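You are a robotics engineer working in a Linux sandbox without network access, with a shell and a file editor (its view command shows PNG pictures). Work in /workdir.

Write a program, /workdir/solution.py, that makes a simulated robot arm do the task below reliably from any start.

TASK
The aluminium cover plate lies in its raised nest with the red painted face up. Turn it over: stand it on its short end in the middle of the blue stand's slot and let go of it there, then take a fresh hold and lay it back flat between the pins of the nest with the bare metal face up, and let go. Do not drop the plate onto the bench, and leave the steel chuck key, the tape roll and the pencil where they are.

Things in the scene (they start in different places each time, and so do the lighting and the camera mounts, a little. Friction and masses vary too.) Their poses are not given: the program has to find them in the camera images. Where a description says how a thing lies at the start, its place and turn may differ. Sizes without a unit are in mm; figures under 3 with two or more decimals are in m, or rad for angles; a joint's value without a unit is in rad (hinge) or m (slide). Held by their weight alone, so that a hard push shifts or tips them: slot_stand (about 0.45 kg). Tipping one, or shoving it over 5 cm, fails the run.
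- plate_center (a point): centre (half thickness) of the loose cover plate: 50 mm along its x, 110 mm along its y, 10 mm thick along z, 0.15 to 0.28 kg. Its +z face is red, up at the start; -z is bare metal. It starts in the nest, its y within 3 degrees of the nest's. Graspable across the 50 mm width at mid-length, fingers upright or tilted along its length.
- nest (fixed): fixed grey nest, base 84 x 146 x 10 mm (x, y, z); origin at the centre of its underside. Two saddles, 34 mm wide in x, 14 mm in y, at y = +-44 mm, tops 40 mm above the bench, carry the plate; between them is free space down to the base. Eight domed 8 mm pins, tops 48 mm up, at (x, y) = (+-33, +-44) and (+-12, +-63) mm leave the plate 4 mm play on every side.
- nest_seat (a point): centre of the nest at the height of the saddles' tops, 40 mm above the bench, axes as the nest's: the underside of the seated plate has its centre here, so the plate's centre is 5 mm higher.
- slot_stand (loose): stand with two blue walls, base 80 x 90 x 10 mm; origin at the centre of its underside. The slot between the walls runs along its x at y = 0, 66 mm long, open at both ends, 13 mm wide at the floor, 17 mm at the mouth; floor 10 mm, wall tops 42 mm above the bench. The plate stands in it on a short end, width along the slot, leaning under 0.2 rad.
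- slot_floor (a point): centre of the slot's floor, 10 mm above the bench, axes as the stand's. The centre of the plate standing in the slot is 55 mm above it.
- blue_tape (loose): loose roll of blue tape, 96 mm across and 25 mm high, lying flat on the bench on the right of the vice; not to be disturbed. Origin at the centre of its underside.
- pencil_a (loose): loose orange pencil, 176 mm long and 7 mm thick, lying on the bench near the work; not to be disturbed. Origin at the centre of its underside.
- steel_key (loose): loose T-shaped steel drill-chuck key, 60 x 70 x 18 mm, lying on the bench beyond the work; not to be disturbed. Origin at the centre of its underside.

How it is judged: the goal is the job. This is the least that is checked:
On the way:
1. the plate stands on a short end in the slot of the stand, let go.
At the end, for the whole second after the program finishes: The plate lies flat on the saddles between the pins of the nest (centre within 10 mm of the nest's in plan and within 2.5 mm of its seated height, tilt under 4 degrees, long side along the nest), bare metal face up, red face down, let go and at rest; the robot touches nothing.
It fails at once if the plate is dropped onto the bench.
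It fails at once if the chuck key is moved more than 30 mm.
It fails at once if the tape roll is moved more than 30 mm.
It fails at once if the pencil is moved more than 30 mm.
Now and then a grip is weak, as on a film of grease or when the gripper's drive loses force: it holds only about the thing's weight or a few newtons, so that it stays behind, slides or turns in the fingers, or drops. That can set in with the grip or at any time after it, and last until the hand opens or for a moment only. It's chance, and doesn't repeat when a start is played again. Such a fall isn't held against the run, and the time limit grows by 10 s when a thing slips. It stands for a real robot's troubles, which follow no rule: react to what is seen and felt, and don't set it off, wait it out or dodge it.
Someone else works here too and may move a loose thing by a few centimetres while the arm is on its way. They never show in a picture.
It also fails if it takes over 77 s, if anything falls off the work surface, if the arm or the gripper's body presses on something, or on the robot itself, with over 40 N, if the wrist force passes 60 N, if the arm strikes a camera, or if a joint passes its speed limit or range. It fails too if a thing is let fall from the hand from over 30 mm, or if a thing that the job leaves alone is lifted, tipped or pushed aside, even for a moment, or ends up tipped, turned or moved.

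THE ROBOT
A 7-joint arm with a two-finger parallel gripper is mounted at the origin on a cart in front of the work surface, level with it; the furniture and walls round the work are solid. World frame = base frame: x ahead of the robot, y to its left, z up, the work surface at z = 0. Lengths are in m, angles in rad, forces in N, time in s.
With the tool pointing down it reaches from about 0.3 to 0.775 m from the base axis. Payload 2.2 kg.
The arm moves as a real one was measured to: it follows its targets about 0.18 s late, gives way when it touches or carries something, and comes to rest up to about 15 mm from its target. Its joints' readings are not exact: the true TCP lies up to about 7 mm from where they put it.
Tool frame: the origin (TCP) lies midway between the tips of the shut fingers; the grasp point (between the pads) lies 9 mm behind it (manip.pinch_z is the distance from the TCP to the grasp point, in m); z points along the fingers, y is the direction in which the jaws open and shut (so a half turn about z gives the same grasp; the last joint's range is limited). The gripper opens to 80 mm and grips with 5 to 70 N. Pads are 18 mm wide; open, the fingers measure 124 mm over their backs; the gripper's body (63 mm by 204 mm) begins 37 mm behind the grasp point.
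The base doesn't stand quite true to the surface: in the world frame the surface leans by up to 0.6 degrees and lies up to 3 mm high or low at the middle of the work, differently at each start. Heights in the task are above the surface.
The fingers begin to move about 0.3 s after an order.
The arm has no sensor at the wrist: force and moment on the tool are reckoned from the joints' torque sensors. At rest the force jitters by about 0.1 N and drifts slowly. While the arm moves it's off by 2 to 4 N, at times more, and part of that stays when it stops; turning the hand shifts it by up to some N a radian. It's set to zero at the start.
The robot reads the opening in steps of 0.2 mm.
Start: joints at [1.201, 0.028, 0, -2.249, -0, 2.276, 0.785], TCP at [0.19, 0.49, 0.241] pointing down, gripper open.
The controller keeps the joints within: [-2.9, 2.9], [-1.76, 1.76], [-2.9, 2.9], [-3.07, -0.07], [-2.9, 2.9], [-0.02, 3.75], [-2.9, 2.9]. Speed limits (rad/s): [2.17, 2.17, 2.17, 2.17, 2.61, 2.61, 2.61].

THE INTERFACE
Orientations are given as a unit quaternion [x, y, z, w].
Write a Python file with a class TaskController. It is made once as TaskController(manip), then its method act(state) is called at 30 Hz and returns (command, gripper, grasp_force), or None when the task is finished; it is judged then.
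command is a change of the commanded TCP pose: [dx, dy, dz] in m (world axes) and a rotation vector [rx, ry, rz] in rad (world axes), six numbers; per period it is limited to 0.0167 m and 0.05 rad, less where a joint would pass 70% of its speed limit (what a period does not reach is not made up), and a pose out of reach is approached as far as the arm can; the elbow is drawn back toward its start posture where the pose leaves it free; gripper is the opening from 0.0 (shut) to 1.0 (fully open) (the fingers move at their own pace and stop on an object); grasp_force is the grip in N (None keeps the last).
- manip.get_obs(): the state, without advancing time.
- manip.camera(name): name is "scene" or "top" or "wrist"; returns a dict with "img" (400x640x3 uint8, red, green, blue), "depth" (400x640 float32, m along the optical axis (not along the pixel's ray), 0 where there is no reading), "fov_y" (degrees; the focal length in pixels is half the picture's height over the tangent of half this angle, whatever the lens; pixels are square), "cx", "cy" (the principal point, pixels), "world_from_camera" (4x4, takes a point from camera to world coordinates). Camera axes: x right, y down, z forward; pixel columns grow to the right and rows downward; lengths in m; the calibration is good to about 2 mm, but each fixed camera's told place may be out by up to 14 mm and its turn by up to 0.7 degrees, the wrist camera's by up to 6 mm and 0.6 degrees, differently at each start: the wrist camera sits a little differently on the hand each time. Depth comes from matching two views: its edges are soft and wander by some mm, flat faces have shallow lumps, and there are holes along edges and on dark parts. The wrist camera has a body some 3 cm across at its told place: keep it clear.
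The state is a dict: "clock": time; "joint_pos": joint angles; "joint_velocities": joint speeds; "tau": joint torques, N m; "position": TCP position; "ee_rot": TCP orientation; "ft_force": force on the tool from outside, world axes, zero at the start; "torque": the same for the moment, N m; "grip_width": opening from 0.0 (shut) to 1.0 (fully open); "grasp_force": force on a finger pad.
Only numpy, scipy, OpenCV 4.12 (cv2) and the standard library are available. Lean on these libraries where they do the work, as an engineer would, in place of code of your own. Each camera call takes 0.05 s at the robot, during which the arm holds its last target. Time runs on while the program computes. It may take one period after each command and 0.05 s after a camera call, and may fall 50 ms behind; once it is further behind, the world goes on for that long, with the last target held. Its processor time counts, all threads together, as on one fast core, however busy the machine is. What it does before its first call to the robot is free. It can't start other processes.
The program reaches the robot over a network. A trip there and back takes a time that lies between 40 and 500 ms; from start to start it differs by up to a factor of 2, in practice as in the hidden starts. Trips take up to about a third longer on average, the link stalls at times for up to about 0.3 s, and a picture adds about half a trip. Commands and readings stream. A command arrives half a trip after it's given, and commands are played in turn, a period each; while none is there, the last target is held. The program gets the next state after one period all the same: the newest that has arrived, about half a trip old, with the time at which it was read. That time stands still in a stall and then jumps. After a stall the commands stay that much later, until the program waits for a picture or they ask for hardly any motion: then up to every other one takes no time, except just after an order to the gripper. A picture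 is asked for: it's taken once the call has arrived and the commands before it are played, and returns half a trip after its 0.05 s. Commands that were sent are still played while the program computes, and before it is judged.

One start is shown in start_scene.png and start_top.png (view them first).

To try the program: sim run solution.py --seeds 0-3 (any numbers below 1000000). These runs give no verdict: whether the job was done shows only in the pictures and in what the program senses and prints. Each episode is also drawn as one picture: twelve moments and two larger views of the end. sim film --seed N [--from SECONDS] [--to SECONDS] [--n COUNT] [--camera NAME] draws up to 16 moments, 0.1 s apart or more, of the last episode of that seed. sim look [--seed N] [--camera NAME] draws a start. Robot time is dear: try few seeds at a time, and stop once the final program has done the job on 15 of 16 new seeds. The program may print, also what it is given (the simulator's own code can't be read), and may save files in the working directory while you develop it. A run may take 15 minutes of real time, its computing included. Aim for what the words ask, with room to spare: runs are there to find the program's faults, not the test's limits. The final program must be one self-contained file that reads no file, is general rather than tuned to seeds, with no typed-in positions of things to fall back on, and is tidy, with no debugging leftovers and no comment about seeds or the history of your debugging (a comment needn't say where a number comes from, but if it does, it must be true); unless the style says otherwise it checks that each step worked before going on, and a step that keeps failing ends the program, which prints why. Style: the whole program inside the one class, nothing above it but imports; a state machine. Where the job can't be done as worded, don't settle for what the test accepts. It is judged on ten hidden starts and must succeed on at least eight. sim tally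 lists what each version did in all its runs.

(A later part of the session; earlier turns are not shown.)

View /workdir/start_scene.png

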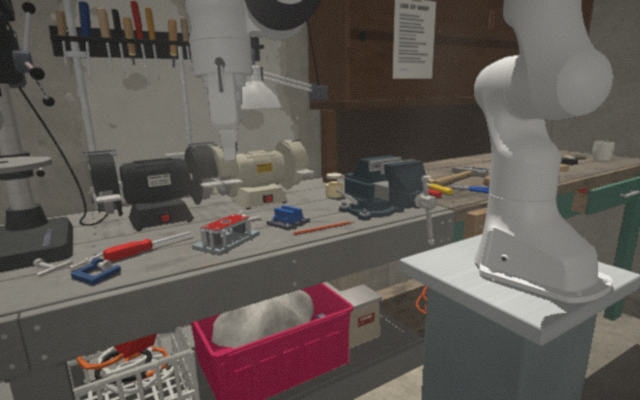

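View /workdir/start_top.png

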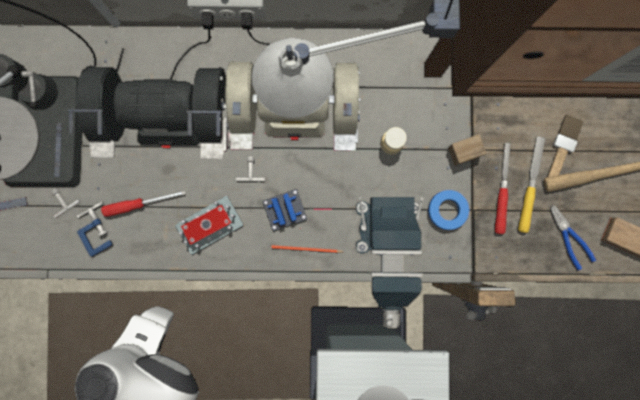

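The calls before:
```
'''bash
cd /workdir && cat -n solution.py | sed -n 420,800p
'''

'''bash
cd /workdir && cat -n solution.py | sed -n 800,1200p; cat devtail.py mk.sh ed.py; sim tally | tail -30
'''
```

```text
   420	        if key not in self.station_costs:
   421	            cost = np.inf
   422	            fit = self.clearance(tool, near)
   423	            if fit > -0.002:
   424	                room = min(self.clearance(tool, far), self.spare_reach(tool))
   425	                cost = (max(0.002 - fit, 0.0) / 0.003) ** 2 + (max(0.022 - room, 0.0) / 0.014) ** 3
   426	                cost += 0.15 * (heading < -1.3) + 3.0 * sum(self.alike(tool, pose) for pose in self.blocked)
   427	            self.station_costs[key] = cost
   428	        return self.station_costs[key]
   429	
   430	    def grasp_pose(self, end, face, jaw, slant, shift, raised):
   431	        """Tool pose in the plate's frame, the hand leaning toward one end over one face."""
   432	        z = -np.array([0.0, end * np.cos(slant), face * np.sin(slant)])
   433	        tool = np.eye(4)
   434	        tool[:3, :3] = [[0.0, jaw, 0.0], [-jaw * z[2], 0.0, z[1]], [jaw * z[1], 0.0, z[2]]]
   435	        tool[:3, 3] = np.array([0.0, end * shift, face * raised]) + self.manip.pinch_z * z
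   436	        return tool
   437	
   438	    def placing_pose(self, height):
   439	        """Tool pose that puts the held plate `height` above its place in the destination."""
   440	        plate = self.fixtures[self.goal] @ self.moved(self.seat, self.UP * height)
   441	        return plate @ np.linalg.inv(self.held)
   442	
   443	    def viewing_pose(self):
   444	        """A pose above the destination, drawn back so that the plate doesn't hide it."""
   445	        tool = self.placing_pose(self.ENTRY[self.goal] + 0.055)
   446	        back = -tool[:3, 2] * [1, 1, 0]
   447	        back = back / np.linalg.norm(back) if np.linalg.norm(back) > 0.2 else -tool[:3, 0] * [1, 1, 0]
   448	        inward = -0.03 * np.r_[self.fixtures[self.goal][:2, 0], 0.0]
   449	        if tool[2, 0] > -0.2:  # the camera is on the upper side and has to look past the plate
   450	            tool = self.moved(tool, 0.06 * back + 1.3 * inward * (self.goal == "nest"))
   451	        else:
   452	            tool = self.moved(tool, 0.045 * back)
   453	        straighter = self.stepped(tool, np.r_[0.0, 0.0, 0.0, 0.22 * np.cross(back, self.UP)])
   454	        straighter = self.moved(straighter, self.offset_at_focus(tool, straighter))
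   455	        options = [tool, straighter, self.moved(tool, inward), self.moved(straighter, inward)]
   456	        far = self.obstacles(self.goal)
   457	        return min(options, key=lambda pose: self.discomfort([pose], far, 0.025))
   458	
   459	    def stand_off(self, tool, distance):
   460	        """A pose near `tool` with a free line to it: back along the fingers if there's room, else up."""
   461	        far = self.obstacles(None)
   462	        options = [self.moved(self.backed_off(tool, distance * back), distance * up * self.UP)
   463	                   for back, up in ((1.0, 0.0), (0.7, 0.5), (0.45, 0.9), (0.2, 1.2))]
   464	        margin = min(self.clearance(tool, far) - 0.001, self.spare_reach(tool) - 0.004, 0.02)
   465	        return min(options, key=lambda pose: self.discomfort(self.path(tool, pose, 4), far, margin))
   466	
   467	    def overhead(self, spot, height, heading):
   468	        """The tool pointing down over a spot, its jaws opening along `heading`."""
   469	        return self.pose(np.r_[spot, height], self.UP * heading) @ self.pose(turn=np.pi * np.sqrt([0.5, 0.5, 0]))
   470	
   471	    def discomfort(self, poses, points, margin):
   472	        """How far the hand intrudes on a margin round the points, or on its reach, over all poses."""
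   473	        rooms = [min(self.clearance(pose, points), self.spare_reach(pose)) for pose in poses]
   474	        return np.sum(np.maximum(margin - np.array(rooms), 0.0) ** 2)
   475	
   476	    def clearance(self, tool, points):
   477	        """Least distance from the open fingers, body, wrist and camera to the points."""
   478	        local = (points - tool[:3, 3]) @ tool[:3, :3]
   479	        x, y, back = abs(local[:, 0]), abs(local[:, 1]), -local[:, 2] - self.manip.pinch_z
   480	        chamfer = 0.4 * np.maximum(back - 0.08, 0) * (local[:, 1] > 0)
   481	        # Each part is a core, given by how far the points lie outside it along its axes, and a skin.
   482	        parts = (((x - 0.0105, abs(y - 0.044) - 0.018, abs(back - 0.02) - 0.029), 0.0),
   483	                 ((x - 0.013, y + chamfer - 0.094, abs(back - 0.078) - 0.032), 0.009),
   484	                 ((np.hypot(x, y) - 0.046, abs(back - 0.19) - 0.085), 0.0),
   485	                 ((np.hypot(local[:, 0] - 0.045, local[:, 1] - 0.05) - 0.032, abs(back - 0.135) - 0.025), 0.0))
   486	        camera = self.camera_mount[:3, 3] + self.camera_shift
   487	        least = np.linalg.norm(local - camera, axis=1).min() - 0.02
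   488	        for outside, skin in parts:
   489	            outside = np.array(outside)
   490	            distance = np.sqrt((np.maximum(outside, 0) ** 2).sum(axis=0).min()) + min(outside.max(axis=0).min(), 0)
   491	            least = min(least, distance - skin)
   492	        return least
   493	
   494	    @staticmethod
   495	    def spare_reach(tool):
   496	        """How much farther from the shoulder the wrist could be."""
   497	        to_last_joint = tool[:3, 3] - 0.219 * tool[:3, 2] - [0.0, 0.0, 0.333]
   498	        along = to_last_joint @ tool[:3, 2]
   499	        across = np.linalg.norm(to_last_joint - along * tool[:3, 2])
   500	        return 0.719 - np.hypot(along, across - 0.088)
   501	
   502	    def surface(self, name):
   503	        return self.apply(self.plate if name == "plate" else self.fixtures[name], self.outlines[name])
   504	
   505	    def obstacles(self, but):
   506	        """Points on the clutter and on the fixtures other than `but`; on the clutter alone for None."""
   507	        others = [self.surface(name) for name in self.fixtures if but not in (name, None)]
   508	        return np.vstack([self.clutter] + others)
   509	
   510	    # ------------------------------------------------------------------ motion
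   511	
   512	    def reset_servo(self):
   513	        self.ref = self.sent = self.expected = self.tool()
   514	        self.trail = deque([self.ref] * 18, maxlen=18)
   515	        self.corrections = deque([np.zeros(6)] * 16, maxlen=16)
   516	
   517	    def servo(self):
   518	        """The step of the wanted pose plus a correction for the joints' friction and sag.
   519	
   520	        The link's delay varies, so the measured pose is compared with the nearest of the poses
   521	        the arm could have reached by now. Corrections still on their way aren't given twice.
   522	        """
   523	        tool = self.tool()
   524	        self.trail.append(self.stepped(self.trail[-1], 0.2 * self.difference(self.ref, self.trail[-1])))
   525	        due = np.array(self.trail)[:-3]
   526	        misfit = (due - tool)[:, :3] * [0.1, 0.1, 0.1, 1.0]
   527	        self.expected = due[np.linalg.norm(misfit, axis=(1, 2)).argmin()]
   528	        unseen = np.clip(np.linspace(0, 2, len(self.corrections)), 0, 1) @ np.array(self.corrections)
   529	        error = self.difference(self.expected, tool) - unseen
   530	        pace = np.linalg.norm(self.difference(self.trail[-1], self.trail[0]) / np.repeat([0.04, 0.15], 3))
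   531	        gain = max(1 / (1 + pace ** 2), 0.2)
   532	        arm = tool[:3, :3] @ self.focus
   533	        turn = 0.05 * gain * error[3:]
   534	        shift = 0.13 * gain * (error[:3] + np.cross(error[3:], arm))
   535	        if self.yielding:
   536	            shift[2] = 0.0
   537	        self.corrections.append(np.r_[shift - np.cross(turn, arm), turn])
   538	        step = self.difference(self.ref, self.sent) + self.corrections[-1]
   539	        self.sent = self.ref
   540	        return step
   541	
   542	    def path(self, start, target, shares, bulge=(0.0, 0.0, 0.0)):
   543	        """Poses on the way, at given shares or a number of even steps; the hand turns within its range."""
   544	        if np.isscalar(shares):
   545	            shares = np.linspace(0, 1, shares + 1)[1:]
   546	        ends = [np.r_[(pose[:3, 3], *self.swing_and_heading(pose))] for pose in (start, target)]
   547	        between = ends[0] + np.outer(shares, ends[1] - ends[0])
   548	        turns = Rotation.from_rotvec(between[:, 3:6]) * Rotation.from_rotvec(np.outer(between[:, 6], self.UP))
   549	        poses = np.tile(np.eye(4), (len(shares), 1, 1))
   550	        poses[:, :3, :3] = turns.as_matrix() @ [[0, 1, 0], [1, 0, 0], [0, 0, -1]]
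   551	        poses[:, :3, 3] = between[:, :3] + np.outer(np.sin(np.pi * shares), bulge)
   552	        return poses
   553	
   554	    def move(self, target, speed=0.25, bulge=(0.0, 0.0, 0.0)):
   555	        """Lead the tool to `target` at a smoothly ramped pace, in a straight line or a bow."""
   556	        (swing, heading), (end_swing, end_heading) = map(self.swing_and_heading, (self.ref, target))
   557	        length = np.hypot(np.linalg.norm((target - self.ref)[:3, 3]), 2.5 * np.linalg.norm(bulge))
   558	        turning = np.hypot(np.linalg.norm(end_swing - swing) / 0.85, (end_heading - heading) / 1.15)
   559	        cruise = max(length / speed, turning) / self.DT
   560	        ramp = np.hanning(int(np.clip(cruise, 3, 12)) + 2)[1:-1]
   561	        progress = np.cumsum(np.convolve(np.ones(int(cruise) + 1), ramp))
   562	        for self.ref in self.path(self.ref, target, progress / progress[-1], bulge):
   563	            yield
   564	
   565	    def travel(self, target):
   566	        """A long move, bowed upward and toward the base as far as is needed to keep clear."""
   567	        points = [self.obstacles(None), self.surface("nest"), self.surface("stand")]
   568	        if self.held is None:
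   569	            points.append(self.surface("plate"))
   570	        points = np.vstack(points)
   571	        least = 0.018 * self.angle_between(target, self.ref)
   572	        bulges = [np.array([-inward, 0.0, least + up])
   573	                  for up, inward in itertools.product((0.0, 0.03, 0.06, 0.1), (0.0, 0.03, 0.07))]
   574	        bulge = min(bulges, key=lambda bulge: 2e-3 * np.linalg.norm(bulge)
   575	                    + self.discomfort(self.path(self.ref, target, 10, bulge)[:-1], points, 0.035))
   576	        yield from self.move(target, bulge=bulge)
   577	
   578	    def settle(self, tolerance, patience):
   579	        """Wait until the arm has caught up and rests within `tolerance` of the wanted pose."""
   580	        yield from self.pause(0.3)
   581	        good = 0
   582	        for _ in self.pause(patience):
   583	            near = np.linalg.norm(self.offset_at_focus(self.tool(), self.ref)) < tolerance
   584	            good = good + 1 if near else 0
   585	            if good >= 4:
   586	                return
   587	            yield
   588	
   589	    def stop(self):
   590	        """Take back the part of the move that the arm hasn't made yet."""
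   591	        self.ref = self.expected
   592	
   593	    def withdraw(self, distance):
   594	        """Open the fingers and back away from the plate."""
   595	        self.opening, self.held = 1.0, None
   596	        yield from self.wait_for(lambda: self.obs["grip_width"] > 0.85, 1.5)
   597	        self.yielding = False
   598	        self.focus = np.zeros(3)
   599	        yield from self.move(self.stand_off(self.ref, distance), speed=0.12)
   600	        yield from self.settle(0.008, 0.4)
   601	
   602	    def guarded(self, motion):
   603	        """Play `motion` unless the hand meets something or loses the plate; true if it ran out."""
   604	        forces = deque([self.obs["ft_force"]], maxlen=30)
   605	        for _ in motion:
   606	            forces.append(self.obs["ft_force"])
   607	            self.push = forces[-1] - forces[0]
   608	            if np.linalg.norm(self.push) > self.BUMP or (self.held is not None and not self.holding()):
   609	                return False
   610	            yield
   611	        return True
   612	
   613	    def pause(self, seconds):
   614	        for _ in range(round(seconds / self.DT)):
   615	            yield
   616	
   617	    def wait_for(self, condition, patience):
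   618	        for _ in self.pause(patience):
   619	            if condition():
   620	                return
   621	            yield
   622	
   623	    def tool(self):
   624	        return self.pose(self.obs["position"], Rotation.from_quat(self.obs["ee_rot"]).as_rotvec())
   625	
   626	    def offset_at_focus(self, a, b):
   627	        return self.apply(a, self.focus) - self.apply(b, self.focus)
   628	
   629	    # -------------------------------------------------------------- perception
   630	
   631	    @staticmethod
   632	    def rays(picture, rows, columns):
   633	        """Camera-frame points at unit depth behind the given pixels."""
   634	        focal = picture["img"].shape[0] / 2 / np.tan(np.radians(picture["fov_y"]) / 2)
   635	        x, y = (columns - picture["cx"]) / focal, (rows - picture["cy"]) / focal
   636	        return np.stack([x, y, np.ones_like(x)], axis=-1)
   637	
   638	    @staticmethod
   639	    def colours(image):
   640	        """Masks of the red and of the blue pixels."""
   641	        hue, saturation, value = cv2.split(cv2.cvtColor(image, cv2.COLOR_RGB2HSV))
   642	        vivid = (saturation > 95) & (value > 25)
   643	        return vivid & ((hue < 6) | (hue > 170)), vivid & (hue > 101) & (hue < 118)
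   644	
   645	    def look(self):
   646	        """Take a wrist picture and keep it as coloured world points, less the smeared edges."""
   647	        picture = self.manip.camera("wrist")
   648	        if self.camera_mount is None:
   649	            self.camera_mount = np.linalg.inv(self.tool()) @ picture["world_from_camera"]
   650	        tool = picture["world_from_camera"] @ np.linalg.inv(self.camera_mount)
   651	        camera = tool @ self.moved(self.camera_mount, self.camera_shift)
   652	        depth = cv2.medianBlur(picture["depth"], 5)
   653	        jump = cv2.morphologyEx(depth, cv2.MORPH_GRADIENT, np.ones((3, 3)))
   654	        sound = ((depth > 0) & (depth < 0.75) & (jump < 0.04 * depth))[::2, ::2]
   655	        rays = self.rays(picture, *np.mgrid[0:depth.shape[0]:2, 0:depth.shape[1]:2])
   656	        grid = self.apply(camera, rays * depth[::2, ::2, None])
   657	        red, blue = self.colours(picture["img"][::2, ::2].copy())
   658	        self.view = {"tool": tool, "camera": camera, "grid": grid, "sound": sound,
   659	                     "depth": depth[::2, ::2], "corners": (rays[0, 0], rays[-1, -1]),
   660	                     "points": grid[sound], "red": red[sound], "blue": blue[sound], "red_rays": rays[red]}
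   661	
   662	    def calibrate_camera(self):
   663	        """Find how far the wrist camera sits from its told place, by the open fingers' pads."""
   664	        self.camera_shift = np.zeros(3)
   665	        self.look()
   666	        points = self.apply(np.linalg.inv(self.view["tool"]), self.view["points"])
   667	        points = points[(abs(points[:, 0]) < 0.02) & (abs(points[:, 2] + 0.012) < 0.02)]
   668	        corners = []
   669	        for side in (-1, 1):
   670	            x, y, z = (points[points[:, 1] * side > 0.025] * [1, side, 1]).T
   671	            if len(x) < 200:
   672	                return False
   673	            pad = y < np.percentile(y, 3) + 0.007
   674	            flank = np.percentile(x[pad], 85)
   675	            back = np.median(z[pad & (z < np.percentile(z[pad], 5) + 0.002)])
   676	            on_flank = (x > flank - 0.0015) & (z > back + 0.002) & (z < back + 0.01)
   677	            if np.count_nonzero(on_flank & pad) < 20:
   678	                return False
   679	            corners.append([np.median(x[on_flank & pad]), side * np.percentile(y[on_flank], 3), back])
   680	        shift = np.array([0.009, 0.0, -2 * self.manip.pinch_z]) - np.mean(corners, axis=0)
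   681	        self.camera_shift = shift
   682	        return bool(np.all(abs(shift) < 0.01))
   683	
   684	    def find_from_top(self):
   685	        """Rough poses of the plate, the nest and the stand, by colour and size."""
   686	        picture = self.manip.camera("top")
   687	        camera = picture["world_from_camera"]
   688	        found = []
   689	        for mask, height, size in zip(self.colours(picture["img"]), (0.05, 0.035),
   690	                                      ((0.05, 0.11), (0.064, 0.066))):
   691	            mask = cv2.morphologyEx(mask.astype(np.uint8), cv2.MORPH_CLOSE, np.ones((7, 7)))
   692	            best, least = None, 0.03
   693	            for contour in cv2.findContours(mask, cv2.RETR_EXTERNAL, cv2.CHAIN_APPROX_NONE)[0]:
   694	                rays = self.rays(picture, contour[:, 0, 1], contour[:, 0, 0]) @ camera[:3, :3].T
   695	                rim = camera[:3, 3] + rays * (height - camera[2, 3]) / rays[:, 2:]
   696	                centre, sides, yaw = self.rectangle(rim[:, :2])
   697	                filled = cv2.contourArea(rim[:, :2].astype(np.float32)) / np.prod(size)
   698	                misfit = abs(sides - size).sum() + 0.05 * max(0.65 - filled, 0.0)
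   699	                if misfit < least and 0.3 < np.linalg.norm(centre) < 0.775:
   700	                    best, least = (centre, yaw, rim), misfit
   701	            if best is None:
   702	                return False
   703	            found.append(best)
   704	        (nest, nest_yaw, _), (stand, stand_yaw, _) = found
   705	        stand_yaw = (stand_yaw - nest_yaw + np.pi / 4) % (np.pi / 2) - np.pi / 4 + nest_yaw
   706	        self.fixtures = {"nest": self.pose(np.r_[nest, 0.0], self.UP * nest_yaw),
   707	                         "stand": self.pose(np.r_[stand, 0.0], self.UP * stand_yaw)}
   708	        depth = cv2.medianBlur(picture["depth"], 3)
   709	        rows, columns = np.nonzero(depth)
   710	        points = self.apply(camera, self.rays(picture, rows, columns) * depth[rows, columns, None])
   711	        points = points[np.linalg.norm(points[:, :2] - (nest + stand) / 2, axis=1) < 0.45]
   712	        beside_nest = np.linalg.norm(points[:, :2] - nest, axis=1) < 0.12
   713	        points[:, 2] -= np.median(points[beside_nest & (abs(points[:, 2]) < 0.035), 2])
   714	        robot = points[:, 0] < self.obs["position"][0] + 0.12
   715	        self.top_points = points[(points[:, 2] > 0.05) & ~robot]
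   716	        return True
   717	
   718	    def map_clutter(self):
   719	        """Keep what rises from the bench: from the wrist picture, or the top one where that is hidden."""
   720	        nest = self.fixtures["nest"]
   721	        seen = self.view["points"][~self.on_fingers(self.view["points"])]
   722	        seen = seen[self.apply(np.linalg.inv(nest), seen)[:, 2] > 0.02]
   723	        top = self.top_points + self.UP * nest[2, 3]
   724	        points = np.vstack([seen, top[~self.in_view(top, share=0.8)]])
   725	        for pose, half in ((nest, [0.055, 0.085, 0.08]), (self.fixtures["stand"], [0.05, 0.05, 0.08])):
   726	            points = points[~self.inside(points, pose, half)]
   727	        near = [np.linalg.norm((points - pose[:3, 3]) * [1, 1, 0.4], axis=1) < 0.3 for pose in self.fixtures.values()]
   728	        self.clutter = self.one_per_cell(points[np.any(near, axis=0)], 0.008)
   729	
   730	    def ground_round_plate(self):
   731	        """Points of the last picture on the bench and on whatever lies near the plate."""
   732	        points = self.view["points"][~self.on_fingers(self.view["points"])]
   733	        points = points[np.linalg.norm(points - self.plate[:3, 3], axis=1) < 0.15]
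   734	        return self.one_per_cell(points[~self.inside(points, self.plate, self.PLATE_HALF + 0.004)], 0.005)
   735	
   736	    def on_fingers(self, points):
   737	        return self.inside(points, self.view["tool"], [0.03, 0.08, 0.04])
   738	
   739	    @staticmethod
   740	    def rectangle(points):
   741	        """Centre, sides (short first) and direction of the short side of the box round 2-D points."""
   742	        centre, sides, degrees = cv2.minAreaRect(np.ascontiguousarray(points, np.float32))
   743	        if sides[0] > sides[1]:
   744	            sides, degrees = sides[::-1], degrees + 90
   745	        return np.array(centre), np.array(sides), np.radians((degrees + 90) % 180 - 90)
   746	
   747	    def find_lying_plate(self, near):
   748	        """Pose of the flat patch of the plate's size that is nearest to `near`, or None."""
   749	        view = self.view
   750	        inverse = cv2.GaussianBlur(1 / np.maximum(view["depth"], 0.03), (0, 0), 1.0)
   751	        bend = sum(abs(cv2.Sobel(inverse, -1, *order)) for order in ((2, 0), (0, 2)))
   752	        flat = view["sound"] & (bend < 0.05) & (abs(self.height_over_bench(view["grid"]) - 0.05) < 0.0445)
   753	        for name, half in (("nest", [0.047, 0.078, 0.015]), ("stand", [0.045, 0.05, 0.015])):
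   754	            flat &= ~self.inside(view["grid"], self.fixtures[name], half)
   755	        flat = cv2.morphologyEx(flat.astype(np.uint8), cv2.MORPH_OPEN, cv2.getStructuringElement(cv2.MORPH_ELLIPSE, (11, 11)))
   756	        count, labels, stats, _ = cv2.connectedComponentsWithStats(flat, connectivity=4)
   757	        found = []
   758	        for label in range(1, count):
   759	            if not 400 < stats[label, cv2.CC_STAT_AREA] < 15000:
   760	                continue
   761	            patch = view["grid"][labels == label]
   762	            middle = patch.mean(axis=0)
   763	            if np.any(np.linalg.norm(self.clutter - middle, axis=1) < 0.012):
   764	                continue
   765	            normal = np.linalg.eigh(np.cov(patch.T))[1][:, 0]
   766	            normal *= np.sign(normal @ (view["camera"][:3, 3] - middle))
   767	            plane = self.pose(middle, Rotation.align_vectors(normal, self.UP)[0].as_rotvec())
   768	            centre, sides, yaw = self.rectangle(self.apply(np.linalg.inv(plane), patch)[:, :2])
   769	            if 0.035 < sides[0] < 0.06 and 0.08 < sides[1] < 0.122:
   770	                plate = self.fit_plate(plane @ self.pose(np.r_[centre, -0.005], self.UP * yaw))
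   771	                if plate is not None:
   772	                    found.append(self.on_red_outline(plate))
   773	        return min(found, key=lambda plate: np.linalg.norm(plate[:3, 3] - near), default=None)
   774	
   775	    def on_red_outline(self, plate):
   776	        """The pose moved onto the red face's outline, sharper than any depth edge, if all of it shows."""
   777	        inverse = np.linalg.inv(plate)
   778	        eye = self.apply(inverse, self.view["camera"][:3, 3])
   779	        rays = self.view["red_rays"] @ (inverse @ self.view["camera"])[:3, :3].T
   780	        paint = (eye + rays * (self.PLATE_HALF[2] - eye[2]) / rays[:, 2:])[:, :2]
   781	        paint = paint[np.all(abs(paint) < self.PLATE_HALF[:2] + 0.015, axis=1)]
   782	        if len(paint) > 100:
   783	            centre, sides, yaw = self.rectangle(paint)
   784	            if np.all(abs(sides - 2 * self.PLATE_HALF[:2]) < 0.004):
   785	                return plate @ self.pose(np.r_[centre, 0.0], self.UP * yaw)
   786	        return plate
   787	
   788	    def height_over_bench(self, points):
   789	        """Height of points over the plane of the bench as it shows in the last picture."""
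   790	        bench = self.thinned(self.view["points"][abs(self.view["points"][:, 2]) < 0.025], 3000)
   791	        plane = np.array([0.0, 0.0, np.median(bench[:, 2]) if len(bench) else 0.0])
   792	        for band in (0.008, 0.005, 0.003, 0.002):
   793	            on = bench[abs(bench[:, 2] - bench[:, :2] @ plane[:2] - plane[2]) < band]
   794	            plane = np.linalg.lstsq(np.c_[on[:, :2], np.ones(len(on))], on[:, 2], rcond=None)[0]
   795	        return points[..., 2] - points[..., :2] @ plane[:2] - plane[2]
   796	
   797	    def find_standing_plate(self):
   798	        """Pose of the plate if its upper end shows above the stand, or None."""
   799	        stand = self.fixtures["stand"]
   800	        local = self.apply(np.linalg.inv(stand), self.view["points"])
```

```text
   800	        local = self.apply(np.linalg.inv(stand), self.view["points"])
   801	        top = local[np.all(abs(local - [0, 0, 0.12]) < [0.05, 0.035, 0.008], axis=1)]
   802	        if len(top) < 40:
   803	            return None
   804	        x, y, _ = np.median(top, axis=0)
   805	        lean = -y / 0.11
   806	        facing = np.sign(self.plate[:3, 2] @ stand[:3, 1]) or 1.0
   807	        guess = self.pose([x, y / 2, self.SEATED["stand"]], [lean - facing * np.pi / 2, 0, 0])
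   808	        return self.fit_plate(stand @ guess)
   809	
   810	    def refind_plate(self):
   811	        """Pose of the free plate near where it last was, or None."""
   812	        plate = self.fit_plate(self.plate)
   813	        if plate is None and self.is_standing(self.plate):
   814	            self.refind_fixture("stand", None)
   815	            plate = self.find_standing_plate()
   816	        return plate
   817	
   818	    def fit_plate(self, guess, points=None, freedom=(0.01, 0.01, 0.01, 0.2, 0.1, 0.1)):
   819	        """Refine a pose of the plate and tell its faces apart; None if the picture disagrees."""
   820	        view = self.view
   821	        if points is None:
   822	            near = self.inside(view["points"], guess, self.PLATE_HALF + 0.015)
   823	            points = view["points"][near & ~view["blue"]]
   824	        if len(points) < 100:
   825	            return None
   826	        plate, middle = guess, points[self.inside(points, guess, [0.014, 0.04, 0.02])]
   827	        for part, gates in ((middle, (0.02, 0.008, 0.004)), (points, (0.003, 0.002))):
   828	            if len(part) > 100:
   829	                plate = self.fit(self.models["plate"], plate, part, freedom, gates)
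   830	            plate = self.flush_with_end(self.between_edges(plate, points), points)
   831	        if self.agreement("plate", plate) < 0.8:
   832	            return None
   833	        local = self.apply(np.linalg.inv(plate), view["points"])
   834	        facing = np.sign(self.apply(np.linalg.inv(plate), view["camera"][:3, 3])[2])
   835	        face = np.all(abs(local - [0, 0, facing * 0.005]) < [0.021, 0.05, 0.002], axis=1)
   836	        if np.count_nonzero(face) > 300 and (view["red"][face].mean() > 0.3) != (facing > 0):
   837	            plate = plate @ self.pose(turn=[0, np.pi, 0])
   838	        return plate
   839	
   840	    def between_edges(self, plate, points):
   841	        """The pose moved onto the line midway between the long edges of the face in view."""
   842	        inverse = np.linalg.inv(plate)
   843	        facing = np.sign(self.apply(inverse, self.view["camera"][:3, 3])[2])
   844	        x, y, z = self.apply(inverse, points).T
   845	        face = abs(facing * z - self.PLATE_HALF[2]) < 0.002
   846	        middles = []
   847	        for level in np.arange(-0.05, 0.051, 0.005):
   848	            row = x[face & (abs(y - level) < 0.0025)]
   849	            if len(row) > 20 and abs(np.ptp(row) - 2 * self.PLATE_HALF[0]) < 0.003:
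   850	                middles.append((level, (row.min() + row.max()) / 2))
   851	        if len(middles) < 6:
   852	            return plate @ self.pose([np.median(middles, axis=0)[1], 0, 0]) if middles else plate
   853	        slope, offset = siegelslopes(*np.array(middles).T[::-1])
   854	        return plate @ self.pose([offset, 0, 0], [0, 0, -slope])
   855	
   856	    def flush_with_end(self, plate, points):
   857	        """The pose slid along its length to meet an end of the plate that is in view."""
   858	        inverse = np.linalg.inv(plate)
   859	        eye = self.apply(inverse, self.view["camera"][:3, 3])
   860	        x, y, z = self.apply(inverse, points).T
   861	        depth = self.PLATE_HALF[2] - np.sign(eye[2]) * z
   862	        strip = y[(abs(x) < 0.005) & (abs(depth - 0.003) < 0.005)]
   863	        face = y[(abs(x) < 0.005) & (abs(depth) < 0.0008 + 0.006 * eye @ eye)]
   864	        shifts = []
   865	        for end in (-1, 1):
   866	            beyond = self.apply(plate, [[0, end * 0.058, np.sign(eye[2]) * self.PLATE_HALF[2]], [0, end * 0.058, 0]])
   867	            if self.is_standing(plate) and beyond[0, 2] < 0.04:
   868	                continue
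   869	            if end * eye[1] > 0.07 and len(strip) > 20 and self.in_view(beyond).any():
   870	                # The rim of the face tells the end from a pin before it, whose top is lower.
   871	                rim = np.sort(end * (face if len(face) > 20 and self.in_view(beyond[0]) else strip))[-3]
   872	                tip = end * strip[abs(end * strip - rim) < 0.002]
   873	                reach = np.median(tip) if len(tip) else rim
   874	                return plate @ self.pose([0, end * (reach - self.PLATE_HALF[1]), 0])
   875	            grazing = abs(eye[2]) - self.PLATE_HALF[2] < 0.25 * abs(eye[1] - end * self.PLATE_HALF[1])
   876	            if len(face) > 20 and self.in_view(beyond[0]) and not grazing:
   877	                shifts.append(end * (np.sort(end * face)[-3] - self.PLATE_HALF[1]))
   878	        if len(shifts) == 2 and abs(shifts[0] - shifts[1]) < 0.008:
   879	            shifts = [np.mean(shifts)]
   880	        return plate @ self.pose([0, min(shifts, key=abs, default=0.0), 0])
   881	
   882	    def agreement(self, name, pose, unseen=0.0):
   883	        """Of the camera's rays that would meet a thing's solids and aren't blocked, the share that do."""
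   884	        inverse = np.linalg.inv(pose)
   885	        camera = self.apply(inverse, self.view["camera"][:3, 3])
   886	        rays = self.apply(inverse, self.view["points"][::3]) - camera
   887	        length = np.linalg.norm(rays, axis=1)
   888	        hits = []
   889	        for centre, half in map(np.array, self.SOLIDS[name]):
   890	            eye = camera - centre
   891	            planes = (np.array([0.001 - half, half - 0.001]) - eye)[:, None] * (length[:, None] / (rays + 1e-12))
   892	            enter, leave = planes.min(axis=0).max(axis=1), planes.max(axis=0).min(axis=1)
   893	            ends = rays[(enter < leave) & (length > enter - 0.004)] + eye
   894	            hits.append(abs((abs(ends) - half).max(axis=1)) < 0.003)
   895	        hits = np.concatenate(hits)
   896	        return hits.mean() if len(hits) > 30 else unseen
   897	
   898	    def in_view(self, points, share=1.0):
   899	        """Whether points fall in the last picture, or in the given upper share of it."""
   900	        x, y, z = self.apply(np.linalg.inv(self.view["camera"]), points).T
   901	        low, high = self.view["corners"]
   902	        bottom = low[1] + share * (high[1] - low[1])
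   903	        return (low[0] * z < x) & (x < high[0] * z) & (low[1] * z < y) & (y < bottom * z)
   904	
   905	    def measure_held(self):
   906	        """Measure the plate in the fingers; how far its ends have moved, or None if it can't be told."""
   907	        tool, points = self.view["tool"], self.view["points"]
   908	        local = self.apply(np.linalg.inv(tool), points) + self.UP * self.manip.pinch_z
   909	        between = (abs(local[:, 1]) < 0.02) & (np.linalg.norm(local, axis=1) < 0.11)
   910	        between &= points[:, 2] > self.fixtures["nest"][2, 3] + 0.057
   911	        between |= self.inside(points, tool @ self.held, self.PLATE_HALF + [-0.005, 0.004, 0.004])
   912	        freedom = (1e-5, 0.01, 0.01, 0.1, 1e-4, 1e-4)
   913	        square = self.squared_to_jaws(self.held)
   914	        edge_on = abs(self.apply(np.linalg.inv(tool @ square), self.view["camera"][:3, 3])[2]) < 0.008
   915	        plate = self.fit_plate(tool @ square, points[between], (1e-5, 0.01, 0.01, 1e-4, 1e-4, 1e-4) if edge_on else freedom)
   916	        if plate is None and np.count_nonzero(between) > 100:
   917	            plate = self.fit_plate(tool @ self.guess_held(square, local[between]), points[between], freedom)
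   918	        if plate is None:
   919	            self.plate = tool @ self.held
   920	            return None if self.agreement("plate", self.plate, unseen=1.0) < 0.6 else 0.0
   921	        if plate[:3, 0] @ (tool @ self.held)[:3, 0] < 0:
   922	            plate = plate @ self.pose(turn=[0, 0, np.pi])
   923	        held = np.linalg.inv(tool) @ plate
   924	        ends = np.array([[0, -1, 0], [0, 1, 0]]) * self.PLATE_HALF
   925	        slip = np.linalg.norm(self.apply(held, ends) - self.apply(self.held, ends), axis=1).max()
   926	        self.plate, self.held = plate, held
   927	        return slip
   928	
   929	    @staticmethod
   930	    def squared_to_jaws(held):
   931	        """The nearest pose in the tool frame with the plate's sides flat on the pads."""
   932	        x = np.array([0.0, np.sign(held[1, 0]), 0.0])
   933	        y = held[:3, 1] * [1, 0, 1]
   934	        y /= np.linalg.norm(y)
   935	        square = np.eye(4)
   936	        square[:3] = np.c_[x, y, np.cross(x, y), held[:3, 3] * [1, 0, 1]]
   937	        return square
   938	
   939	    def guess_held(self, held, local):
   940	        """Pose in the tool frame of a plate that has turned, from the line that its face makes."""
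   941	        local = self.one_per_cell(local * [1, 0, 1], 0.001) - self.UP * self.manip.pinch_z
   942	        eye = self.camera_mount[:3, 3]
   943	        best, most = held, 0
   944	        for angle in np.radians(np.arange(-90, 90, 2)):
   945	            turned = self.pose(turn=[0, angle, 0]) @ held
   946	            normal = turned[:3, 2]
   947	            counts, edges = np.histogram(local @ normal, np.arange(-0.03, 0.03, 0.001))
   948	            counts = np.convolve(counts, np.ones(3), "same")
   949	            if counts.max() > most:
   950	                level = edges[counts.argmax()] + 0.0005
   951	                centre = level - np.sign(eye @ normal - level) * self.PLATE_HALF[2]
   952	                turned[:3, 3] += (centre - turned[:3, 3] @ normal) * normal
   953	                best, most = turned, counts.max()
   954	        return best
   955	
   956	    def refind_fixture(self, name, plate):
   957	        """Update a fixture's pose from the last picture; false if it isn't seen."""
   958	        guess = self.fixtures[name]
   959	        guesses = [guess]
   960	        if name == "nest":
   961	            guesses += [guess @ self.pose([0, y, 0]) for y in (-0.007, 0.007)]
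   962	        else:
   963	            walls = self.view["points"][self.view["blue"]]
   964	            walls = walls[self.inside(walls, self.moved(guess, self.UP * 0.04), [0.1, 0.1, 0.012])]
   965	            if len(walls) > 100:
   966	                middle = self.moved(guess, (np.median(walls, axis=0) - guess[:3, 3]) * [1, 1, 0])
   967	                guesses += [middle @ self.pose([0, y, 0]) for y in (0.0, -0.018, 0.018)]
   968	        for guess in guesses:
   969	            pose = self.fit_fixture(name, guess, plate)
   970	            if pose is not None:
   971	                shift = (pose - self.fixtures[name])[:3, 3]
   972	                if name == "nest" or np.linalg.norm(shift) < 0.013:
   973	                    self.shift_scene(shift)
   974	                self.fixtures[name] = pose
   975	                return True
   976	        return False
   977	
   978	    def shift_scene(self, shift):
   979	        """The arm misreads its place differently in each posture, which seems to shift all things alike."""
   980	        self.clutter = self.clutter + shift
   981	        self.fixtures = {name: self.moved(pose, shift) for name, pose in self.fixtures.items()}
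   982	
   983	    def fit_fixture(self, name, guess, plate, wide=True):
   984	        """Refine a fixture's pose; None unless that explains what is seen, and not seen, above its base.
   985	
   986	        Without `wide` it may only shift a little, as suits a close view of a part of it.
   987	        """
   988	        points = self.view["points"]
   989	        reach = np.array([0.06, 0.09 if name == "nest" else 0.065, 0.035])
   990	        pose = self.upright(guess) if wide else guess
   991	        freedom = (0.02, 0.02, 0.02, 0.01, 0.01, 0.012 if name == "nest" else 0.2)
   992	        if not wide:
   993	            freedom = (0.002, 0.002, 0.002, 1e-4, 1e-4, 1e-4)
   994	        points = points[self.inside(points, self.moved(pose, self.UP * 0.02), reach)]
   995	        points = points[~self.on_fingers(points)]
   996	        if plate is not None:
   997	            points = points[~self.inside(points, plate, self.PLATE_HALF + 0.003)]
   998	        # From far off the nest's thin pins are too smeared to place it by.
   999	        if len(points) < 200 or (name == "nest" and np.linalg.norm((pose - self.view["camera"])[:3, 3]) > 0.36):
  1000	            return None
  1001	        for gates in ((0.02, 0.012, 0.007) if wide else (0.007,), (0.006, 0.004, 0.0025)):
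  1002	            pose = self.fit(self.models[name], pose, points, freedom, gates)
  1003	            if name == "stand":
  1004	                pose = self.between_wall_ends(pose)
  1005	        local = self.apply(np.linalg.inv(pose), points)
  1006	        high = (local[:, 2] > 0.026) & np.all(abs(local[:, :2]) < reach[:2] - 0.005, axis=1)
  1007	        if np.count_nonzero(high) < 25:
  1008	            return None
  1009	        eye = self.apply(np.linalg.inv(pose), self.view["camera"][:3, 3])
  1010	        distance, _ = self.distances(self.models[name], self.thinned(local[high], 800), eye)
  1011	        explained = np.mean(abs(distance) < max(0.002, 0.03 * eye @ eye))
  1012	        return pose if explained > 0.85 and self.agreement(name, pose, unseen=1.0) > 0.8 else None
  1013	
  1014	    def between_wall_ends(self, stand):
  1015	        """The stand's pose slid along the slot to the middle of its walls, if both ends show."""
  1016	        x, y, z = self.apply(np.linalg.inv(stand), self.view["points"][self.view["blue"]]).T
  1017	        x = x[(abs(x) < 0.075) & (abs(y) < 0.025) & (abs(z - 0.036) < 0.01)]
  1018	        if len(x) > 100:
  1019	            low, high = np.percentile(x, [0.5, 99.5])
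  1020	            if abs(high - low - 0.065) < 0.005:
  1021	                return stand @ self.pose([(low + high) / 2, 0, 0])
  1022	        return stand
  1023	
  1024	    def fit(self, model, pose, points, freedom, gates):
  1025	        """Robust Gauss-Newton fit of a model's visible surface; `freedom` bounds its drift."""
  1026	        points = self.thinned(points, 1500)
  1027	        prior = np.diag((0.003 / np.array(freedom)) ** 2)
  1028	        drift = np.zeros(6)
  1029	        for gate in np.repeat(gates, 5):
  1030	            inverse = np.linalg.inv(pose)
  1031	            local = self.apply(inverse, points[::3] if gate > 0.005 else points)
  1032	            distance, normal = self.distances(model, local, self.apply(inverse, self.view["camera"][:3, 3]))
  1033	            weight = np.maximum(1 - (distance / gate) ** 2, 0) ** 2
  1034	            jacobian = np.c_[normal, np.cross(local, normal)]
  1035	            weighted = jacobian.T * weight
  1036	            step = np.linalg.solve(weighted @ jacobian + prior, weighted @ distance - prior @ drift)
  1037	            drift += step
  1038	            pose = pose @ self.pose(step[:3], step[3:])
  1039	        return pose
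  1040	
  1041	    @staticmethod
  1042	    def distances(model, points, eye):
  1043	        """Distance and direction to each point from the nearest part of a model that faces `eye`."""
  1044	        centres, axes, halves, radii = model
  1045	        shown = (radii > 0) | (np.einsum("ki,ki->k", eye - centres, axes[:, :, 2]) > 0)
  1046	        shown[0] |= not shown.any()
  1047	        centres, axes, halves, radii = (part[shown] for part in model)
  1048	        local = (points - centres[:, None]) @ axes
  1049	        away = local - np.clip(local, -halves[:, None], halves[:, None])
  1050	        # A point behind a pin's axis belongs to the pin's front, not to its hidden back.
  1051	        front = eye - centres
  1052	        front *= (radii / np.linalg.norm(front, axis=1))[:, None]
  1053	        behind = np.einsum("kni,ki->kn", away, front) < -0.3 * radii[:, None] ** 2
  1054	        away -= behind[..., None] * front[:, None]
  1055	        length = np.sqrt(np.einsum("kni,kni->kn", away, away)) + 1e-9
  1056	        distance = length - radii[:, None] * ~behind
  1057	        nearest = abs(distance).argmin(axis=0), np.arange(len(points))
  1058	        direction = np.einsum("nij,nj->ni", axes[nearest[0]], away[nearest]) / length[nearest][:, None]
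  1059	        return distance[nearest], direction
  1060	
  1061	    # ---------------------------------------------------------------- geometry
  1062	
  1063	    @classmethod
  1064	    def build_models(cls):
  1065	        """Each model is a set of parts: rectangles facing along their third axis, and round pins."""
  1066	        def box(centre, half, lean=0.0):
  1067	            turn = Rotation.from_rotvec([lean, 0, 0]).as_matrix()
  1068	            faces = []
  1069	            for axis, side in itertools.product(range(3), (-1, 1)):
  1070	                order = [(axis + 1) % 3, (axis + 2) % 3, axis]
  1071	                axes = turn[:, order] * side
  1072	                faces.append((centre + axes[:, 2] * half[axis], axes,
  1073	                              np.array(half)[order] * [1, 1, 0], 0.0))
  1074	            return faces
  1075	
  1076	        bench = [(np.zeros(3), np.eye(3), np.array([0.2, 0.2, 0.0]), 0.0)]
  1077	        nest = bench + box([0, 0, 0.005], [0.042, 0.073, 0.005])
  1078	        stand = bench + box([0, 0, 0.005], [0.04, 0.045, 0.005])
  1079	        for side in (-1, 1):
  1080	            nest += box([0, side * 0.044, 0.025], [0.017, 0.007, 0.015])
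  1081	            stand += box([0, side * 0.0135, 0.026], [0.033, 0.006, 0.016], -side * 2 / 32)
  1082	            for x, y in ((-0.033, 0.044), (0.033, 0.044), (-0.012, 0.063), (0.012, 0.063)):
  1083	                nest.append((np.array([x, side * y, 0.027]), np.eye(3), np.array([0, 0, 0.017]), 0.004))
  1084	        parts = {"nest": nest, "stand": stand, "plate": box(np.zeros(3), cls.PLATE_HALF)}
  1085	        return {name: tuple(map(np.array, zip(*model))) for name, model in parts.items()}
  1086	
  1087	    @classmethod
  1088	    def build_seats(cls):
  1089	        """Every (way of resting, fixture, pose in it); a way of resting says where the red face looks."""
  1090	        seats = []
  1091	        for quarter, half in itertools.product(range(4), range(2)):
  1092	            goal = "stand" if quarter % 2 else "nest"
  1093	            turn = Rotation.from_euler("xz", [90 * quarter, 180 * half], degrees=True)
  1094	            seat = cls.pose(cls.UP * cls.SEATED[goal], turn.as_rotvec())
  1095	            seats.append(((goal, round(seat[1, 2] + seat[2, 2])), goal, seat))
  1096	        return seats
  1097	
  1098	    def outline(self, name):
  1099	        """Points spread over the surface of a model, in its own frame."""
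  1100	        grid = np.array(list(itertools.product(np.linspace(-1, 1, 9), repeat=2)))
  1101	        points = []
  1102	        for centre, axes, half, radius in zip(*self.models[name]):
  1103	            if radius > 0:
  1104	                ball = np.c_[np.cos(grid[:, 0] * np.pi), np.sin(grid[:, 0] * np.pi), 2 * grid[:, 1] + 2]
  1105	                points.append(centre + self.UP * half[2] + radius * ball / np.linalg.norm(ball, axis=1)[:, None])
  1106	            elif half.max() < 0.1:
  1107	                points.append(centre + (np.c_[grid, np.zeros(len(grid))] * half) @ axes.T)
  1108	        return self.one_per_cell(np.vstack(points), 0.002)
  1109	
  1110	    @classmethod
  1111	    def swing_and_heading(cls, tool):
  1112	        """The turn that leans the tool away from straight down, and the heading of its jaws without it."""
  1113	        x, y, z = tool[:3, 2]
  1114	        sine = np.hypot(x, y) + 1e-12
  1115	        swing = np.array([y, -x, 0.0]) / sine * np.arctan2(sine, -z)
  1116	        jaws = tool[:2, 1] + tool[:2, 2] * tool[2, 1] / (1 - z)
  1117	        return swing, (np.arctan2(jaws[1], jaws[0]) + 3.8) % (2 * np.pi) - 3.8
  1118	
  1119	    @classmethod
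  1120	    def angle_between(cls, a, b):
  1121	        return np.linalg.norm(cls.difference(a, b)[3:])
  1122	
  1123	    @classmethod
  1124	    def alike(cls, a, b):
  1125	        return np.linalg.norm((a - b)[:3, 3]) < 0.025 and cls.angle_between(a, b) < 0.3
  1126	
  1127	    @staticmethod
  1128	    def one_per_cell(points, size):
  1129	        cells = np.round(points / size).astype(np.int64) @ [1, 10 ** 4, 10 ** 8]
  1130	        return points[np.unique(cells, return_index=True)[1]]
  1131	
  1132	    @staticmethod
  1133	    def thinned(points, count):
  1134	        return points[np.linspace(0, len(points) - 1, min(count, len(points))).astype(int)]
  1135	
  1136	    @classmethod
  1137	    def inside(cls, points, pose, half):
  1138	        return np.all(abs(cls.apply(np.linalg.inv(pose), points)) < half, axis=-1)
  1139	
  1140	    @staticmethod
  1141	    def pose(place=(0, 0, 0), turn=(0, 0, 0)):
  1142	        pose = np.eye(4)
  1143	        pose[:3, :3] = Rotation.from_rotvec(turn).as_matrix()
  1144	        pose[:3, 3] = place
  1145	        return pose
  1146	
  1147	    @staticmethod
  1148	    def apply(pose, points):
  1149	        return np.asarray(points) @ pose[:3, :3].T + pose[:3, 3]
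  1150	
  1151	    @staticmethod
  1152	    def moved(pose, shift):
  1153	        pose = pose.copy()
  1154	        pose[:3, 3] += shift
  1155	        return pose
  1156	
  1157	    @classmethod
  1158	    def backed_off(cls, tool, distance):
  1159	        return cls.moved(tool, -distance * tool[:3, 2])
  1160	
  1161	    @classmethod
  1162	    def upright(cls, pose):
  1163	        """The level pose at the same place with the same heading of x."""
  1164	        return cls.pose(pose[:3, 3], cls.UP * np.arctan2(pose[1, 0], pose[0, 0]))
  1165	
  1166	    @staticmethod
  1167	    def difference(a, b):
  1168	        """Shift and rotation vector, in world axes, that take pose `b` to pose `a`."""
  1169	        return np.r_[a[:3, 3] - b[:3, 3], Rotation.from_matrix(a[:3, :3] @ b[:3, :3].T).as_rotvec()]
  1170	
  1171	    @classmethod
  1172	    def stepped(cls, pose, step):
  1173	        result = cls.pose(pose[:3, 3] + step[:3], step[3:])
  1174	        result[:3, :3] = result[:3, :3] @ pose[:3, :3]
  1175	        return result

import pickle, time
Base=TaskController
def _show(T): return None if T is None else '%s %s'%((T[:3,3]*1000).round(1),Rotation.from_matrix(T[:3,:3]).as_euler('xyz',degrees=True).round(1))
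class _M:
    def __init__(s,m,o): s.m=m;s.o=o;s.pinch_z=m.pinch_z
    def camera(s,n):
        c=s.m.camera(n);o=s.o
        o.pics.append(dict(name=n,c=c,state=o.state,obs=o.obs,plate=o.plate,held=o.held,fix={k:v.copy() for k,v in o.fixtures.items()},goal=o.goal,mount=o.camera_mount,clutter=o.clutter,shift=o.camera_shift));return c
class TaskController(Base):
    def __init__(s,m):
        np.set_printoptions(suppress=True,linewidth=200)
        s.pics=[];s.log=[];s.quality=0;super().__init__(_M(m,s));s.last=None;s.last_held=None
    def desc(s):
        T=s.ref;sw,h=s.swing_and_heading(T);return '[%+d%s clr %d]'%(round(np.degrees(np.linalg.norm(sw))*-np.sign(T[1,2])),"'" if h<-1.3 else '',1000*min(s.clearance(T,s.clutter),s.spare_reach(T)))
    def act(s,st):
        try: r=super().act(st)
        except Exception:
            import traceback;traceback.print_exc();print(traceback.format_exc());r=None
        if s.state!=s.last:
            e=s.offset_at_focus(s.tool(),s.ref)*1000
            x=''
            if s.last in('carry','align'): x='held %s fix %s'%(_show(s.held),_show(s.fixtures[s.goal]))
            if s.last in('approach','survey','search'): x='plate %s'%_show(s.plate)
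            if s.last=='release': x='rel %s'%_show(np.linalg.inv(s.fixtures[s.goal])@s.plate)
            if s.state in('lift','release'): x=s.desc()
            if s.last=='lower' and s.goal and s.last_held is not None: x+=' off %s'%(s.offset_at_focus(s.tool(),s.fixtures[s.goal]@s.seat@np.linalg.inv(s.last_held))*1000).round(1)
            if s.last=='lower' and hasattr(s,'mx'): x+=' entry %s max %s'%((s.entry[:2]*1000).round(1),(s.mx[:2]*1000).round(1));del s.mx
            if 0: x='off %s'%(s.offset_at_focus(s.tool(),s.placing_pose(0))*1000).round(1)
            if VERBOSE or s.last in('release','lower','grip'): print(' %.1f %s>%s err %s %s'%(st['clock'],s.last,s.state,e.round(1),x));
            s.last=s.state
        if s.held is not None and st['grasp_force']<45 and s.holding() and not getattr(s,'wk',0): print('   weak %.1f %s %.0f N'%(st['clock'],s.state,st['grasp_force']))
        s.wk=s.held is not None and st['grasp_force']<45
        if s.state=='lower' and s.held is not None:
            o=s.fixtures[s.goal][:3,:3].T@s.offset_at_focus(s.tool(),s.placing_pose(0))
            if o[2]>s.ENTRY[s.goal]: s.entry=o
            if o[2]<s.ENTRY[s.goal]: s.mx=np.maximum(getattr(s,'mx',0),abs(o))
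        s.last_held=s.held
        s.log.append((s.state,st,s.ref,s.expected,s.focus,s.opening))
        if st['clock']>75 and not hasattr(s,'sv'): s.sv=1;pickle.dump((s.log,s.pics),open('d/last.pkl','wb'))
        if r is None: pickle.dump((s.log,s.pics),open('d/r_%d.pkl'%round(s.pics[1]['c']['world_from_camera'][0,3]*1e6),'wb'));print('file r_%d'%round(s.pics[1]['c']['world_from_camera'][0,3]*1e6))
        return r
(cat solution.py; echo "VERBOSE=${1:-1}"; cat devtail.py $2) > dev.py
s=open('/workdir/solution.py').read()
def rep(a,b):
    global s
    assert s.count(a)==1,(s.count(a),a)
    s=s.replace(a,b)
def between(a,b,new):
    global s
    i=s.index(a);j=s.index(b,i);s=s[:i]+new+s[j:]
def save(): open('/workdir/solution.py','w').write(s)
version 1, probe.py: 4 runs, on seeds 0-3; peak wrist force 0 N, highest fall 0 mm, largest shift of a thing to be left alone 0 mm
version 2, probe2.py: 2 runs, on seeds 1-2; peak wrist force 2 N, highest fall 0 mm, largest shift of a thing to be left alone 0 mm
version 3, dev.py: 2 runs, on seeds 1-2; peak wrist force 10 N, highest fall 0 mm, largest shift of a thing to be left alone 0 mm
version 4, dev.py: 4 runs, on seeds 140,143,151,158; peak wrist force 42 N, highest fall 0 mm, largest shift of a thing to be left alone 0 mm
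version 5, probe3.py: 1 runs, on seeds 151; peak wrist force 1 N, highest fall 0 mm, largest shift of a thing to be left alone 0 mm
version 6, dev.py: 4 runs, on seeds 101,140,147,151; peak wrist force 30 N, highest fall 0 mm, largest shift of a thing to be left alone 0 mm
version 7, probe4.py: 1 runs, on seeds 5; peak wrist force 2 N, highest fall 0 mm, largest shift of a thing to be left alone 0 mm
version 8, dev.py: 3 runs, on seeds 101,140,151; peak wrist force 9 N, highest fall 52 mm, largest shift of a thing to be left alone 0 mm
version 9, dev.py: 1 runs, on seeds 7; peak wrist force 3 N, highest fall 54 mm, largest shift of a thing to be left alone 10 mm
version 10, dev.py: 1 runs, on seeds 7; peak wrist force 13 N, highest fall 47 mm, largest shift of a thing to be left alone 0 mm
version 11, dev.py: 6 runs, on seeds 200-205; peak wrist force 21 N, highest fall 0 mm, largest shift of a thing to be left alone 0 mm
The program as it stands hasn't run.
```

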